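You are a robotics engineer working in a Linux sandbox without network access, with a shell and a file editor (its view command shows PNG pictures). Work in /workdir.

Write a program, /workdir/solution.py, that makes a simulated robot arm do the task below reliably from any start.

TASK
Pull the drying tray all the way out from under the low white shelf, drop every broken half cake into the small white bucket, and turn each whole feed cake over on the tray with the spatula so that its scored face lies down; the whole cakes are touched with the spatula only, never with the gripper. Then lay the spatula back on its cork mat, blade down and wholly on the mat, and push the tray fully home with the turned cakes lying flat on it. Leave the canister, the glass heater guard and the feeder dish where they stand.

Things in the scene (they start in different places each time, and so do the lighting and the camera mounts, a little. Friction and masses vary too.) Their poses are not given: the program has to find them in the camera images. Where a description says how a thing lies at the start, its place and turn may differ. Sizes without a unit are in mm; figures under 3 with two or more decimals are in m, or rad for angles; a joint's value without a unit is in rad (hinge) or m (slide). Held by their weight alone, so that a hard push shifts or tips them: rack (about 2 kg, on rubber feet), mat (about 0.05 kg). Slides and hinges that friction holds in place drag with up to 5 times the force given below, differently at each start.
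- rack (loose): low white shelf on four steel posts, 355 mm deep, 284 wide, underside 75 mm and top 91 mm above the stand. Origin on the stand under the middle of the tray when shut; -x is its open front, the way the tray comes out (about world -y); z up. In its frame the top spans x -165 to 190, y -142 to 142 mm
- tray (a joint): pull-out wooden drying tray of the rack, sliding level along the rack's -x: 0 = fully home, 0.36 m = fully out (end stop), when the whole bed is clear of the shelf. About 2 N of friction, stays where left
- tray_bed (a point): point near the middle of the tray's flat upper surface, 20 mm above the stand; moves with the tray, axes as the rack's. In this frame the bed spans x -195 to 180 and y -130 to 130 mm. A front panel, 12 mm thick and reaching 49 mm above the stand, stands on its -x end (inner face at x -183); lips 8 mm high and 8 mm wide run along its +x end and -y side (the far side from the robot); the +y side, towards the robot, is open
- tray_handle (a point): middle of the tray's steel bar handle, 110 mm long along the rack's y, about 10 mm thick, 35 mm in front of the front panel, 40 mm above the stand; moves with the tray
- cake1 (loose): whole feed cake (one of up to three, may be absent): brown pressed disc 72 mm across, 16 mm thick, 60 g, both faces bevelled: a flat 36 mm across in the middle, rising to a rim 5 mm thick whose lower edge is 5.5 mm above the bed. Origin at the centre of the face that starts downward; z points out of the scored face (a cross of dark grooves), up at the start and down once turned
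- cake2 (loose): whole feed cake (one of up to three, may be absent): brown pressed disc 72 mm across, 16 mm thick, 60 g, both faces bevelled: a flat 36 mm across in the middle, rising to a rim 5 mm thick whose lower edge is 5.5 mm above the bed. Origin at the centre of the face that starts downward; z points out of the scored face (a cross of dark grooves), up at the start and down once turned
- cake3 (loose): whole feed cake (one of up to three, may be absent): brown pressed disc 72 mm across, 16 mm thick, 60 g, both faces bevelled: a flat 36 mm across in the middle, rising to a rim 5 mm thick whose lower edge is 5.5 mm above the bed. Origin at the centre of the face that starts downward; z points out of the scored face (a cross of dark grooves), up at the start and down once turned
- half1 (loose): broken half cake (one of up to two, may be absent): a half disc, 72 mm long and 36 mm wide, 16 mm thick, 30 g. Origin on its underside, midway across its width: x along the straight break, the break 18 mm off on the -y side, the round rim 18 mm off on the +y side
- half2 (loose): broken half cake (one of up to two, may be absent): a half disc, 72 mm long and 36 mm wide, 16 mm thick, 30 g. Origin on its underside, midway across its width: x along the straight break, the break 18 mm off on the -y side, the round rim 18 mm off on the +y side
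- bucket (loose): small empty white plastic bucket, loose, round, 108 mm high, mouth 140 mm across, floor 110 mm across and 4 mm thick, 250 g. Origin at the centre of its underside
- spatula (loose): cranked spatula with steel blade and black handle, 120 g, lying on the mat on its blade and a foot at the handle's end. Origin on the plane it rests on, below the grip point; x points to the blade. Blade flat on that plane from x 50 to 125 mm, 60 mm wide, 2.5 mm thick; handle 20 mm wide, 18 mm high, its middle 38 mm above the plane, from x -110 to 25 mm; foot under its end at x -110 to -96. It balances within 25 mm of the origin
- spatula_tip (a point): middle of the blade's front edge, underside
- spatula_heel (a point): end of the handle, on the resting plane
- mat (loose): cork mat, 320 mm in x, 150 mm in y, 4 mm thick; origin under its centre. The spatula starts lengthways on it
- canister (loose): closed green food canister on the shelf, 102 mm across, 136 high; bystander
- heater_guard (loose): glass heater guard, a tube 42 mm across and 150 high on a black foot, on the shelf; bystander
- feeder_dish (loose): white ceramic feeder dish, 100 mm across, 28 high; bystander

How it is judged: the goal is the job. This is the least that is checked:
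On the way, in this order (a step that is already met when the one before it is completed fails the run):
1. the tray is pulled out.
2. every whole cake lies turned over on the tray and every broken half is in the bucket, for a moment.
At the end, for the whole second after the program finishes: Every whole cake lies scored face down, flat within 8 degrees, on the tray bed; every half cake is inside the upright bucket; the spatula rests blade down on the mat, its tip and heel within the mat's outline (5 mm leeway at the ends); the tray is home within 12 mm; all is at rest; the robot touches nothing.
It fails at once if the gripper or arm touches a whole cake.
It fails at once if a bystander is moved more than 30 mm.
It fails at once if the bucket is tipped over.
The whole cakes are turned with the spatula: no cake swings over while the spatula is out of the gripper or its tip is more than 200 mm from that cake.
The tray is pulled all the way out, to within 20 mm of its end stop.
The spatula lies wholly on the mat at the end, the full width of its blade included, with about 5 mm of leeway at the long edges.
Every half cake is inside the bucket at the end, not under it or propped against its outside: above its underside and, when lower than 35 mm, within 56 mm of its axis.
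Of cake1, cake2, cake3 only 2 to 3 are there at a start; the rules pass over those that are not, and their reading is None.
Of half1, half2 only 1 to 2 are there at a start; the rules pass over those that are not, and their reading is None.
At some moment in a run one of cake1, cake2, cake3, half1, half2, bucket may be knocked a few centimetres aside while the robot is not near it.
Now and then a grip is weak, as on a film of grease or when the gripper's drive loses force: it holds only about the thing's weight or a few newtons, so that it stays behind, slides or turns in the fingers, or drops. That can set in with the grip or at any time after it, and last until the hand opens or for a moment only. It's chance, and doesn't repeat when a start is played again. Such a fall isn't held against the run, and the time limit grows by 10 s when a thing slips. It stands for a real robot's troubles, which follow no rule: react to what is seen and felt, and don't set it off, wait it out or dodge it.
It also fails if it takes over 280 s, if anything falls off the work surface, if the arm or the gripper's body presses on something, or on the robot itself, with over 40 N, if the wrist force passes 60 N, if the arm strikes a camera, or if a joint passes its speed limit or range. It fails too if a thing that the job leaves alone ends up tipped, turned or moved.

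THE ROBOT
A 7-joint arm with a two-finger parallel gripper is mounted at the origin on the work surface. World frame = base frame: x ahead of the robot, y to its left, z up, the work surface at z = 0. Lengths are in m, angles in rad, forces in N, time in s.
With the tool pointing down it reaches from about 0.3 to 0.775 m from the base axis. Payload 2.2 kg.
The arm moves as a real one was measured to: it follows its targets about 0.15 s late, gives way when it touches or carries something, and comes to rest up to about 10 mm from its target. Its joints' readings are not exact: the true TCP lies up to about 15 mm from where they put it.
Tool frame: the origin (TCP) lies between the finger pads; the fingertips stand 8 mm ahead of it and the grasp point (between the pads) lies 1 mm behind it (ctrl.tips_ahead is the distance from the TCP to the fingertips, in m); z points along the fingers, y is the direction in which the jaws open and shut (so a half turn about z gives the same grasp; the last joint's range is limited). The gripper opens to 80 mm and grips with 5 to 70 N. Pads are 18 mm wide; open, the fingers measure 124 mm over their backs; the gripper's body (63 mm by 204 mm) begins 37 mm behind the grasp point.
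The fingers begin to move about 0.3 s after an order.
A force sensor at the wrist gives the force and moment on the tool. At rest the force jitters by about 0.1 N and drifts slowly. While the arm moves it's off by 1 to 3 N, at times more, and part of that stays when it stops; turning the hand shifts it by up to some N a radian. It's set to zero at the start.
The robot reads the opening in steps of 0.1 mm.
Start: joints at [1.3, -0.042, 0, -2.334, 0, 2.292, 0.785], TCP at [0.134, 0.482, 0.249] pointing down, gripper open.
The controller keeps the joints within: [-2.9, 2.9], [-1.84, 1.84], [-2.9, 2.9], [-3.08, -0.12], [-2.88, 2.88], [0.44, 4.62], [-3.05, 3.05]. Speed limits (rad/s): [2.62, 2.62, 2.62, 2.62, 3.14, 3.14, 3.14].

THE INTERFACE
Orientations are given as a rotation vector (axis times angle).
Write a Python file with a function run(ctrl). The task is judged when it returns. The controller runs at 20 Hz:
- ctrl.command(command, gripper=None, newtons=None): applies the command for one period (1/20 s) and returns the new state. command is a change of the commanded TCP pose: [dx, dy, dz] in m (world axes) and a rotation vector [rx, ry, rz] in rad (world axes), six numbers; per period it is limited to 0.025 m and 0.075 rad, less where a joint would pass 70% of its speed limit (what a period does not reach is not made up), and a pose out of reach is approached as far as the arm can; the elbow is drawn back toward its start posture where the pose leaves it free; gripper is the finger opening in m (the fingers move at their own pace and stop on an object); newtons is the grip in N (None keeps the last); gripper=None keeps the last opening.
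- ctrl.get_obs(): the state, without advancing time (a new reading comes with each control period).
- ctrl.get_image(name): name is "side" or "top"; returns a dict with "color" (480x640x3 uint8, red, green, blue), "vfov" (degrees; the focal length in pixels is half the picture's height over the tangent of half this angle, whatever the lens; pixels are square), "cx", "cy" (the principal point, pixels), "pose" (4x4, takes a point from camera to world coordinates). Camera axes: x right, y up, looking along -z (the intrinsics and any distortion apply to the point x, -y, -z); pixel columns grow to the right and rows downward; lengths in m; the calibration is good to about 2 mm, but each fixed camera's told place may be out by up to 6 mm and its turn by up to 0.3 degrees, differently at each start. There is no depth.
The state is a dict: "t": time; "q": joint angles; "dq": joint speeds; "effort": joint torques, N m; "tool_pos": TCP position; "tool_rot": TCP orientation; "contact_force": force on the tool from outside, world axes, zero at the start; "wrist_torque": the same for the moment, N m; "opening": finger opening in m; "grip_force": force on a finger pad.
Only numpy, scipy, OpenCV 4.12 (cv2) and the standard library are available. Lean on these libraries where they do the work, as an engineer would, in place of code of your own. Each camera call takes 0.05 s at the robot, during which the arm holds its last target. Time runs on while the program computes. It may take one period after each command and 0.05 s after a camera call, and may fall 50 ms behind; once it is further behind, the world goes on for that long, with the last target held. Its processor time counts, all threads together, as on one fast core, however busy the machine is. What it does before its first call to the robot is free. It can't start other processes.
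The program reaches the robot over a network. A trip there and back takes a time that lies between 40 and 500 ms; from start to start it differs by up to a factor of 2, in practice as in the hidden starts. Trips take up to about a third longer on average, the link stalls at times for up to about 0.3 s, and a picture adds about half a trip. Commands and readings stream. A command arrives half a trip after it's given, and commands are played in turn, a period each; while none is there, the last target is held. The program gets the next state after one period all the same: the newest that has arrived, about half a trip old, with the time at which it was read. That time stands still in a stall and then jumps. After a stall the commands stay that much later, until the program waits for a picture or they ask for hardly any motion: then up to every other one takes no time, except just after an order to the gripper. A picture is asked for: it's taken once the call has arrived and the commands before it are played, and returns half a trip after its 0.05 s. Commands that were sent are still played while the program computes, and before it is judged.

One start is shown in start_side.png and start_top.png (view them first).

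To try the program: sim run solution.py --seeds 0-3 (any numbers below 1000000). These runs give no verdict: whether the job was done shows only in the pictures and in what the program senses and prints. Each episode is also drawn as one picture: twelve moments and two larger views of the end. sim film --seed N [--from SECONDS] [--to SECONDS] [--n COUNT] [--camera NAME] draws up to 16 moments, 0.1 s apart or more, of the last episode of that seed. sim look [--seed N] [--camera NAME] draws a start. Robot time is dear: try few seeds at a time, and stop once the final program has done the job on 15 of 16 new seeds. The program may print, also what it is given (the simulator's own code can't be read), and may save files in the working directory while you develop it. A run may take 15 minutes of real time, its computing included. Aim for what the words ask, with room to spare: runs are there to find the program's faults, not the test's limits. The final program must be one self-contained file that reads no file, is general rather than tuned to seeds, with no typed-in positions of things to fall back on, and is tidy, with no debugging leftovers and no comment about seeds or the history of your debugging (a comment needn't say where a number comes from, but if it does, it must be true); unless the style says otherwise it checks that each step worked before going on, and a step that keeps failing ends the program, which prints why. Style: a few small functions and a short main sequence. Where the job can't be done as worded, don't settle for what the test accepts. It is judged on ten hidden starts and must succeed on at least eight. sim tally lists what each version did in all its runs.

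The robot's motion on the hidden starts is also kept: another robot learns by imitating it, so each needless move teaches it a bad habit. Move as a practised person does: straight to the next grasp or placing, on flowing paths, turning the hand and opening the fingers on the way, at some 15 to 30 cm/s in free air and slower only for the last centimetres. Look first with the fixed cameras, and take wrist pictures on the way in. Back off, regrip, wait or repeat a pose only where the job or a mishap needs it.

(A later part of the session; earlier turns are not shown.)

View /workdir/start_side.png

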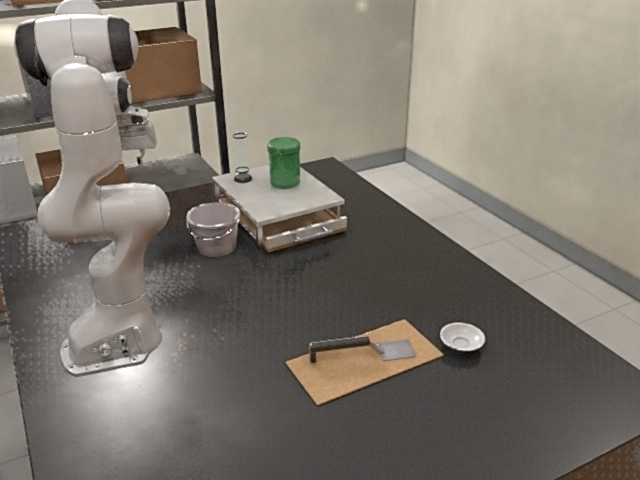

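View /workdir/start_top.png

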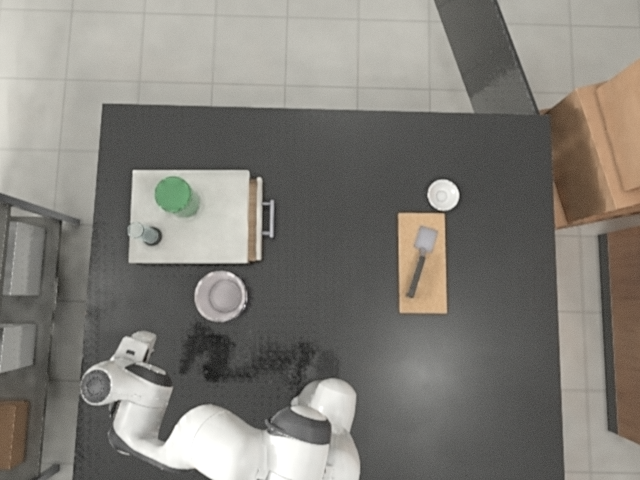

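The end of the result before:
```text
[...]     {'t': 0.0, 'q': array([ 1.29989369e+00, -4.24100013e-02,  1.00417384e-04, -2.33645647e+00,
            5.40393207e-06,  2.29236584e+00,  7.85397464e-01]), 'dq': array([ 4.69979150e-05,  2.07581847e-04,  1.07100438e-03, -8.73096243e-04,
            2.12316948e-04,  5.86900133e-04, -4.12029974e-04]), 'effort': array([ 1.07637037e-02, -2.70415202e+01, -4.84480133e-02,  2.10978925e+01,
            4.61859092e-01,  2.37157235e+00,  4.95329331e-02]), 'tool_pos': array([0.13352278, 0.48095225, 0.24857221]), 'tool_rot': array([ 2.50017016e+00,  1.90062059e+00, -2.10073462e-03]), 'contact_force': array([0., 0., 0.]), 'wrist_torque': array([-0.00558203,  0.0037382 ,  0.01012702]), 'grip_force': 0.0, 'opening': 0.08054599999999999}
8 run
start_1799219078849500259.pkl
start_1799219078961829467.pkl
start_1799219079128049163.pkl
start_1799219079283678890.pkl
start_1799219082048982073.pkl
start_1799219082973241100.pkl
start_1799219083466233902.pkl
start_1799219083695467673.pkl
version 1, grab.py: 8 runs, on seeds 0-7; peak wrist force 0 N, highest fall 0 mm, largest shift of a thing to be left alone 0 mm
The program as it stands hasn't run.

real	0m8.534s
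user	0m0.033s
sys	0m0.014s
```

```bash
cd /workdir; cat > util.py <<'E'
import pickle,glob,numpy as np,cv2
def starts(): return [pickle.load(open(f,'rb')) for f in sorted(glob.glob('data/start_*.pkl'))]
def proj(im,P):
    T=np.array(im['pose']);c=(np.asarray(P)-T[:3,3])@T[:3,:3];f=240/np.tan(np.radians(im['vfov'])/2)
    return np.stack([im['cx']+f*c[...,0]/-c[...,2],im['cy']+f*c[...,1]/c[...,2]],-1)
def ortho(im,z,x0=.25,x1=.85,y0=-.55,y1=.7,s=.001):
    X,Y=np.meshgrid(np.arange(x1,x0,-s),np.arange(y1,y0,-s),indexing='ij')
    uv=proj(im,np.stack([X,Y,X*0+z],-1)).astype('f4')
    return cv2.remap(np.ascontiguousarray(im['color'][...,::-1]),uv[...,0],uv[...,1],cv2.INTER_CUBIC)
E
python3 -c "
from util import *
S=starts();print(S[0]['top'].keys())
r=[]
for d in S[:2]:
  a=cv2.resize(d['side']['color'][100:420,100:500,::-1],None,fx=2.5,fy=2.5,interpolation=cv2.INTER_CUBIC)
  b=cv2.resize(d['top']['color'][100:420,100:500,::-1],None,fx=2.5,fy=2.5,interpolation=cv2.INTER_CUBIC)
  r.append(np.hstack([a,b]))
cv2.imwrite('m.png',np.vstack(r))"
```

View /workdir/m.png

```text
dict_keys(['color', 'vfov', 'cx', 'cy', 'pose'])
```

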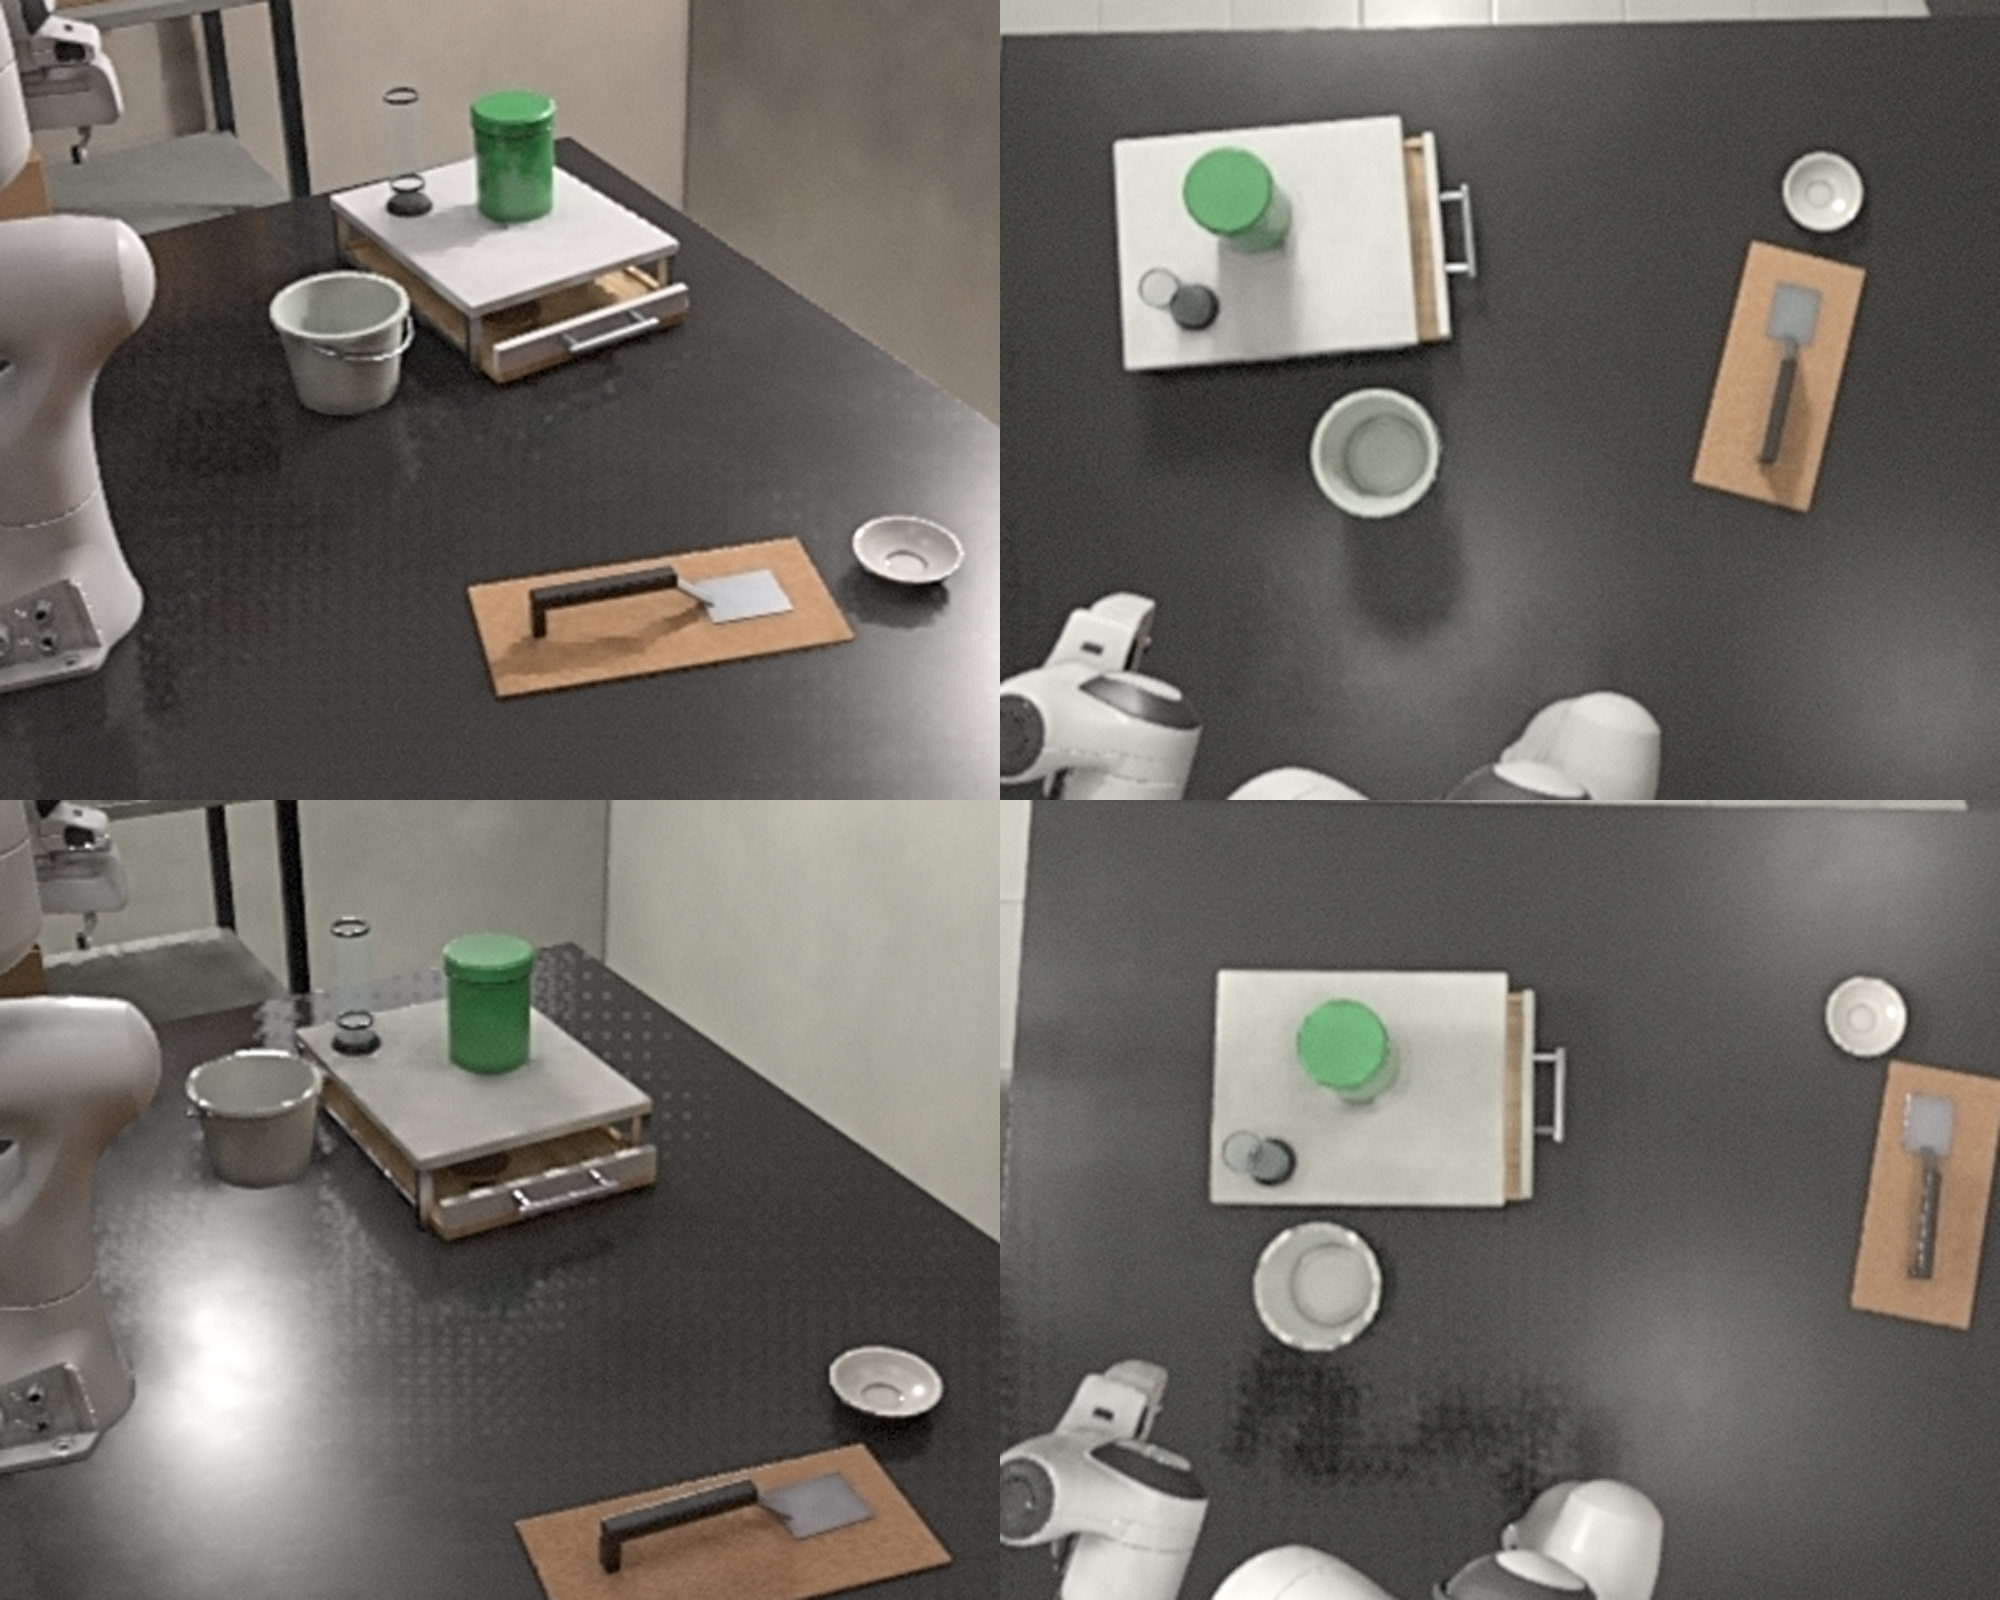

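```bash
cd /workdir; cat > p1.py <<'E'
import numpy as np, cv2
from scipy.optimize import least_squares
from scipy.ndimage import map_coordinates
from scipy.spatial.transform import Rotation as Rot
def rz(a): return Rot.from_rotvec([0,0,a]).as_matrix()
def place(p,pts): return np.asarray(pts,float)@rz(p[2]).T+[p[0],p[1],0]
class View:
    def __init__(s,im,shift=np.zeros(3)):
        s.rgb=np.asarray(im['color'],np.float32);T=np.array(im['pose']);s.R=T[:3,:3];s.eye=T[:3,3]+shift
        s.f=240/np.tan(np.radians(im['vfov'])/2);s.c=np.array([im['cx'],im['cy']])
    def project(s,P):
        c=(P-s.eye)@s.R
        return s.c+s.f*c[...,:2]/c[...,2:]*[-1,1]
    def sample(s,uv):
        uv=uv.astype('f4');return cv2.remap(s.rgb,uv[...,0],uv[...,1],cv2.INTER_CUBIC,borderMode=cv2.BORDER_REPLICATE)
    def plan(s,pose,z,hx,hy,step):
        X,Y=np.meshgrid(np.arange(-hx,hx,step),np.arange(-hy,hy,step))
        P=place(pose,np.stack([X,Y,X*0+z],-1));return s.sample(s.project(P)),P
def outline(corners,z,step=.006):
    "points and outward normals of a ccw polygon"
    P=[];N=[]
    for a,b in zip(corners,np.roll(corners,-1,0)):
        L=np.linalg.norm(b-a);t=np.arange(step,L-step/2,step)[:,None]/L
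        P.append(a+t*(b-a));N.append(np.tile([(b-a)[1]/L,-(b-a)[0]/L],(len(t),1)))
    P=np.vstack(P);N=np.vstack(N)
    return np.c_[P,np.full(len(P),z)],np.c_[N,np.zeros(len(N))]
def box(x0,x1,y0,y1): return np.array([[x0,y0],[x1,y0],[x1,y1],[x0,y1]])
def fit(v,pose,P,N,feat,reaches=(.012,.006,.005),size=False):
    pose=np.r_[pose,0,0]
    for reach in reaches:
        d=np.arange(-reach,reach+1e-6,.0005)
        prof=feat(v.sample(v.project(place(pose,P[:,None]+d[:,None]*N[:,None]))))
        g=-np.gradient(cv2.GaussianBlur(prof,(0,0),2,sigmaY=.01),axis=1);k=g.argmax(1);w=g.max(1)
        ok=w>.3*np.median(w)
        off=d[k][ok];p=P[ok];n=N[ok]
        A=np.c_[n[:,:2],p[:,0]*n[:,1]-p[:,1]*n[:,0],abs(n[:,0]),abs(n[:,1])]
        r=least_squares(lambda x:A@x-off,np.zeros(5),jac=lambda x:A,loss='soft_l1',f_scale=.0007)
        pose[:2]+=rz(pose[2])[:2,:2]@r.x[:2];pose[2]+=r.x[2];pose[3:]=r.x[3:]
    return pose,np.mean(abs(r.fun)<.0015)
def find_rack(v):
    im,P=v.plan((.55,.3,0),.091,.35,.45,.004)
    lo=im.min(-1);m=((lo>130)|(im[...,1]>im[...,0]+25)).astype('f4')
    best=(-9,)
    for yaw in np.pi/2+np.radians(np.arange(-20,21,2.5)):
        t=np.zeros((121,121),'f4')
        for grow,val in((.02,-1),(0,1)):
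            c=place((0,0,yaw),np.c_[box(-.165-grow,.19+grow,-.142-grow,.142+grow),np.zeros(4)])[:,:2]/.004+60
            cv2.fillConvexPoly(t,np.round(c).astype('i4'),val)
        s=cv2.filter2D(m,-1,t,borderType=cv2.BORDER_CONSTANT);i=np.unravel_index(s.argmax(),s.shape)
        if s[i]>best[0]:best=(s[i],*P[i][:2],yaw)
    return np.array(best[1:])
if __name__=='__main__':
    from util import *
    np.set_printoptions(precision=4,suppress=True,linewidth=160)
    for d in starts():
        t,s=View(d['top']),View(d['side'])
        p=find_rack(t);P,N=outline(box(-.165,.19,-.142,.142),.091)
        a,qa=fit(t,p,P,N,lambda c:c[...,2]);b,qb=fit(s,a[:3],P,N,lambda c:c[...,2],(.025,.012,.008))
        print(p,a,round(qa,2),(b-a)[:3],b[3:],round(qb,2))
E
python3 p1.py
```

```text
[0.636  0.37   1.6144] [0.635  0.3704 1.641  0.0007 0.0021] 1.0 [ 0.0027 -0.0274 -0.0009] [-0.0005 -0.0004] 0.8
[0.548  0.262  1.5708] [0.55   0.2639 1.5847 0.0002 0.0017] 0.98 [-0.0044 -0.0116 -0.0009] [-0.0031 -0.0001] 0.8
[0.532  0.326  1.4835] [0.534  0.3246 1.4896 0.0012 0.0015] 0.94 [-0.0096 -0.0054  0.0011] [ 0.0008 -0.0002] 0.71
[0.556  0.274  1.5272] [0.5558 0.2726 1.5048 0.0014 0.0021] 0.99 [-0.0024 -0.0014  0.0023] [-0.0057  0.0019] 0.98
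[0.624  0.354  1.4835] [0.6226 0.3532 1.4977 0.0007 0.0014] 0.96 [-0.0021  0.0035  0.0051] [0.0024 0.0006] 0.81
[0.572  0.402  1.5272] [0.5736 0.4007 1.5328 0.0004 0.0013] 1.0 [0.0019 0.0119 0.0049] [0.0028 0.0012] 0.9
[0.572  0.346  1.5272] [0.5717 0.3455 1.5289 0.0008 0.0018] 0.96 [-0.006  0.    -0.005] [0.0005 0.001 ] 0.79
[0.608  0.354  1.5708] [0.6102 0.3564 1.5543 0.0003 0.0018] 0.99 [0.0056 0.0089 0.003 ] [-0.     0.005] 0.8
```

```bash
cd /workdir; cat > logwrap.py <<'E'

import pickle as _pk, time as _tm, traceback as _tb
class _Log:
    def __init__(s,c): s.c=c;s.tips_ahead=c.tips_ahead;s.MotionError=c.MotionError;s.steps=[];s.ims=[]
    def get_obs(s): return s.c.get_obs()
    def command(s,cmd,gripper=None,newtons=None):
        o=s.c.command(cmd,gripper=gripper,newtons=newtons);s.steps.append((np.array(cmd),gripper,o));return o
    def get_image(s,n):
        im=s.c.get_image(n);s.ims.append((n,len(s.steps),s.c.get_obs(),im));return im
_run=run
def run(ctrl):
    L=_Log(ctrl)
    try:_run(L)
    except Exception:print(_tb.format_exc())
    f='data/run_%d.pkl'%(_tm.time_ns()//1000%10**11);print('LOG',f)
    _pk.dump((L.steps,L.ims),open(f,'wb'))
E
sed '/^if __name__/,$d' p1.py > e1.py; cat >> e1.py <<'E'
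def hand(yaw,pitch=0,roll=0): return Rot.from_euler('ZYX',[yaw,pitch,roll])*Rot.from_rotvec([np.pi,0,0])
class Arm:
    def __init__(s,c):
        s.c=c;s.o=c.get_obs();s.p=np.array(s.o['tool_pos']);s.r=Rot.from_rotvec(s.o['tool_rot'])
        s.x=np.r_[s.p,(s.r*Rot.from_rotvec([np.pi,0,0])).as_euler('ZYX')]
    def step(s,x,g=None,n=None):
        r=hand(*x[3:]);s.o=s.c.command(np.r_[x[:3]-s.p,(r*s.r.inv()).as_rotvec()],gripper=g,newtons=n);s.p=x[:3].copy();s.r=r;s.x=x.copy()
    def go(s,*legs,g=None,stop=None):
        X=[s.x]
        for x,v in legs:
            x=np.array(x);n=int(max(np.linalg.norm(x[:3]-X[-1][:3])/v,np.linalg.norm(x[3:]-X[-1][3:])/1.0)*20)+1
            X+=list(np.linspace(X[-1],x,n+1)[1:])
        X=np.array([X[0]]*8+X+[X[-1]]*8);k=np.hanning(11)[1:-1];k/=k.sum()
        for i in range(1,len(X)-8):
            s.step(k@X[i:i+9],g)
            if stop and stop():return True
    def wait(s,t,g=None,n=None):
        for i in range(int(t*20)):s.step(s.x,g,n)
    def rep(s,m):print(m,round(s.o['t'],2),'err',np.round(1000*(s.o['tool_pos']-s.p),1),np.round(np.degrees((Rot.from_rotvec(s.o['tool_rot'])*s.r.inv()).as_rotvec()),2),'F',np.round(s.o['contact_force'],1),'open',round(s.o['opening'],4),np.round(s.o['q'],2))
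def run(c):
    a=Arm(c);t=View(c.get_image('top'));c.get_image('side')
    P,N=outline(box(-.165,.19,-.142,.142),.091)
    rack=fit(t,find_rack(t),P,N,lambda c:c[...,2])[0][:3];print(rack)
    yaw=rack[2]-np.pi/2;tilt=np.radians(25);ori=[yaw,0,tilt]
    ax=hand(*ori).apply([0,0,1]);print(ax)
    h=place(rack,[-.230,0,.040]);out=-rz(rack[2])[:,0]
    mid=np.r_[(h-ax*.12)[:2]*.5+a.p[:2]*.5-[.04,.06],.26]
    a.go((np.r_[mid,.6,0,.2],.25),(np.r_[h-ax*.12,ori],.25),(np.r_[h-ax*.035,ori],.15),g=.044);a.wait(.5);a.rep('hover')
    c.get_image('top');c.get_image('side')
    f0=a.o['contact_force']
    print(a.go((np.r_[h,ori],.03),stop=lambda:np.linalg.norm(a.o['contact_force']-f0)>7));a.wait(.3);a.rep('down')
    a.wait(1,0,40);a.rep('grip');c.get_image('top');c.get_image('side')
    x=a.x.copy();f0=a.o['contact_force']
    print(a.go((x+np.r_[out*.34,0,0,0],.18),(x+np.r_[out*.38,0,0,0],.03),stop=lambda:(a.o['contact_force']-f0)@out<-22));a.wait(.5);a.rep('out');print((a.o['tool_pos']-x[:3])@out)
    a.go((a.x-np.r_[out*.01,0,0,0],.05));a.rep('relax')
    a.wait(.7,.04);a.go((a.x-np.r_[ax*.1,0,0,0],.2));a.wait(.4);a.rep('up');c.get_image('top');c.get_image('side')
E
cat e1.py logwrap.py > dev.py; time sim run dev.py --seeds 0-3
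```

```text
seed 0: ran (15.66 s, 0.05 s of it while the program computed)
  peaks (forces smoothed over 0.04 s; joint_speed as a share of its limit): {'wrist_N': 19.44, 'joint_speed': 0.31}
  printed:
    [0.53395199 0.32460583 1.48961442]
    [ 0.03427128  0.42122639 -0.90630779]
    hover 4.33 err [-3.7  1.2 -1. ] [-0.03  1.04 -0.46] F [ 0.5 -0.8 -0.1] open 0.044 [ 0.33  0.41 -0.23 -2.28  0.99  2.51  0.13]
    True
    down 5.77 err [-2.5 -0.7 10.2] [ 1.08  0.3  -0.38] F [-6.9 -5.1 17.3] open 0.044 [ 0.16  0.41 -0.06 -2.28  0.97  2.56  0.13]
    grip 6.77 err [-2.7 -4.9  4.8] [-0.01 -0.46  0.11] F [-3.  -8.6 11. ] open 0.0004 [ 0.06  0.42  0.05 -2.29  0.91  2.62  0.14]
    None
    out 11.28 err [-1.   3.6  2.6] [-1.07 -0.91 -0.2 ] F [-0.5  0.7  1.7] open 0.0004 [-0.69  0.57  0.07 -1.99  0.45  2.3  -0.1 ]
    0.3764655511564057
    relax 11.87 err [-0.6 -2.8  2. ] [-0.66 -0.84  0.09] F [-0.1 -1.2  0.2] open 0.0004 [-0.71  0.58  0.09 -1.99  0.43  2.3  -0.09]
    up 13.93 err [ 3.1  0.8 -1.6] [-0.58 -1.4  -0.06] F [ 0.6 -0.9  0.1] open 0.04 [-0.81  0.46  0.13 -1.91  0.36  2.11 -0.04]
    LOG data/run_19220113447.pkl
seed 1: ran (15.95 s, 0.05 s of it while the program computed)
  peaks (forces smoothed over 0.04 s; joint_speed as a share of its limit): {'wrist_N': 11.9, 'joint_speed': 0.28}
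  printed:
    [0.63496448 0.37039887 1.64103745]
    [-0.02966078  0.42157613 -0.90630779]
    hover 4.67 err [-4.7  0.5  0.4] [0.25 0.27 0.6 ] F [-0.6 -0.4 -0.4] open 0.044 [ 0.18  0.71 -0.07 -1.73  0.7   2.32  0.31]
    True
    down 6.08 err [-3.9 -2.3  9.3] [0.26 0.47 0.62] F [-3.1 -3.4  7.1] open 0.044 [ 0.08  0.72  0.05 -1.74  0.6   2.36  0.36]
    grip 7.08 err [ -2.5 -11.    2.7] [-0.47  0.18  0.46] F [-1.2 -7.7  4.8] open 0.0004 [ 0.01  0.73  0.12 -1.74  0.53  2.4   0.39]
    None
    out 11.6 err [-0.6  2.7  0.7] [-1.01 -0.35 -1.05] F [-0.7 -0.  -0.2] open 0.0004 [-0.52  1.02  0.13 -1.18  0.28  1.98  0.15]
    0.37725824730727026
    relax 12.19 err [ 1.8 -1.9  1. ] [-0.58 -0.52 -0.6 ] F [-0.9  0.3  0.3] open 0.0004 [-0.52  1.02  0.15 -1.18  0.27  1.98  0.15]
    up 14.25 err [ 1.2  1.5 -0.4] [-0.44 -1.1   0.16] F [-0.5 -0.1  0. ] open 0.04 [-0.57  0.97  0.16 -1.04  0.25  1.78  0.16]
    LOG data/run_19218670301.pkl
seed 2: ran (16.59 s, 0.05 s of it while the program computed)
  peaks (forces smoothed over 0.04 s; joint_speed as a share of its limit): {'wrist_N': 18.02, 'joint_speed': 0.3}
  printed:
    [0.55581564 0.272586   1.50479649]
    [ 0.02787249  0.42169814 -0.90630779]
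    hover 4.62 err [-3.4  1.8 -1. ] [ 0.11  0.92 -0.58] F [-0.3 -0.5  0.2] open 0.044 [ 0.2   0.45 -0.22 -2.19  0.9   2.44  0.11]
    True
    down 6.7 err [-3.9 -1.4  8.7] [ 0.85 -0.05  0.52] F [-3.8 -3.9  7. ] open 0.044 [-0.02  0.49  0.02 -2.19  0.84  2.54  0.11]
    grip 7.7 err [-3.8 -2.2  8.6] [1.24 0.1  0.53] F [-3.6 -5.   6.3] open 0.0414 [-0.11  0.49  0.11 -2.19  0.79  2.55  0.13]
    None
    out 12.17 err [-4.8 12.3  0.8] [ 0.17 -0.09  0.19] F [-3.3  6.6  0.2] open 0.01 [-0.74  0.72  0.1  -1.76  0.37  2.19 -0.07]
    0.368084771299955
    relax 12.82 err [-5.4  2.6  1.3] [ 0.2  -0.    0.36] F [-4.1  1.1  1.1] open 0.01 [-0.76  0.73  0.12 -1.76  0.35  2.19 -0.06]
    up 14.87 err [ 2.6  0.5 -1.3] [-0.66 -1.28 -0.02] F [-0.1 -0.2 -0.2] open 0.04 [-0.83  0.64  0.14 -1.66  0.3   2.02 -0.03]
    LOG data/run_19222095430.pkl
seed 3: ran (16.88 s)
  peaks (forces smoothed over 0.04 s; joint_speed as a share of its limit): {'wrist_N': 14.65, 'joint_speed': 0.29}
  printed:
    [0.5500266  0.26390738 1.58466068]
    [-0.00585914  0.42257764 -0.90630779]
    hover 4.61 err [-3.3  1.9 -0.7] [ 0.13  0.83 -0.6 ] F [-0.  -0.3 -0.1] open 0.044 [ 0.15  0.49 -0.2  -2.12  0.83  2.38  0.08]
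    None
    down 6.86 err [-3.4  0.3  6.9] [0.84 0.08 0.66] F [-2.5 -2.2  4.6] open 0.044 [-0.08  0.53  0.06 -2.12  0.74  2.49  0.1 ]
    grip 7.86 err [-3.  -0.5  3. ] [0.44 0.09 0.54] F [-1.3 -2.2  0.5] open 0.01 [-0.14  0.55  0.13 -2.13  0.69  2.53  0.13]
    None
    out 12.39 err [-6.  16.3 -0.1] [0.58 0.35 0.48] F [-4.6  9.6 -0.2] open 0.01 [-0.71  0.85  0.11 -1.54  0.31  2.08 -0.06]
    0.3636527889783876
    relax 12.98 err [-5.9  6.6  0.1] [0.58 0.38 0.7 ] F [-4.9  4.3  0.2] open 0.01 [-0.72  0.85  0.12 -1.54  0.3   2.08 -0.05]
    up 14.93 err [ 2.3  0.6 -1.1] [-0.65 -1.26  0.03] F [-0.2 -0.4 -0. ] open 0.04 [-0.78  0.78  0.14 -1.41  0.26  1.91 -0.03]
    LOG data/run_19221278603.pkl
seed 0 drawn, picture: /workdir/pics/film_12_0.png
seed 1 drawn, picture: /workdir/pics/film_12_1.png
seed 2 drawn, picture: /workdir/pics/film_12_2.png
seed 3 drawn, picture: /workdir/pics/film_12_3.png
4 run

real	0m20.848s
user	0m0.024s
sys	0m0.014s
```

View /workdir/pics/film_12_3.png

```bash
cd /workdir; cat >> util.py <<'E'
def load(n): return pickle.load(open(glob.glob(f'data/run_*{n}.pkl')[0],'rb'))
def crop(im,x0,y0,w,h,k): return cv2.resize(np.ascontiguousarray(im['color'][y0:y0+h,x0:x0+w,::-1]),None,fx=k,fy=k,interpolation=cv2.INTER_CUBIC)
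E
python3 -c "
from util import *
r=[]
for n in ['113447','670301','095430','278603']:
  st,ims=load(n)
  r.append(np.hstack([crop(ims[3][3],230,150,150,120,3.2),crop(ims[5][3],230,150,150,120,3.2),crop(ims[6][3],240,130,200,160,2.4),crop(ims[7][3],230,160,200,160,2.4)]))
cv2.imwrite('m.png',np.vstack(r))"
```

View /workdir/m.png

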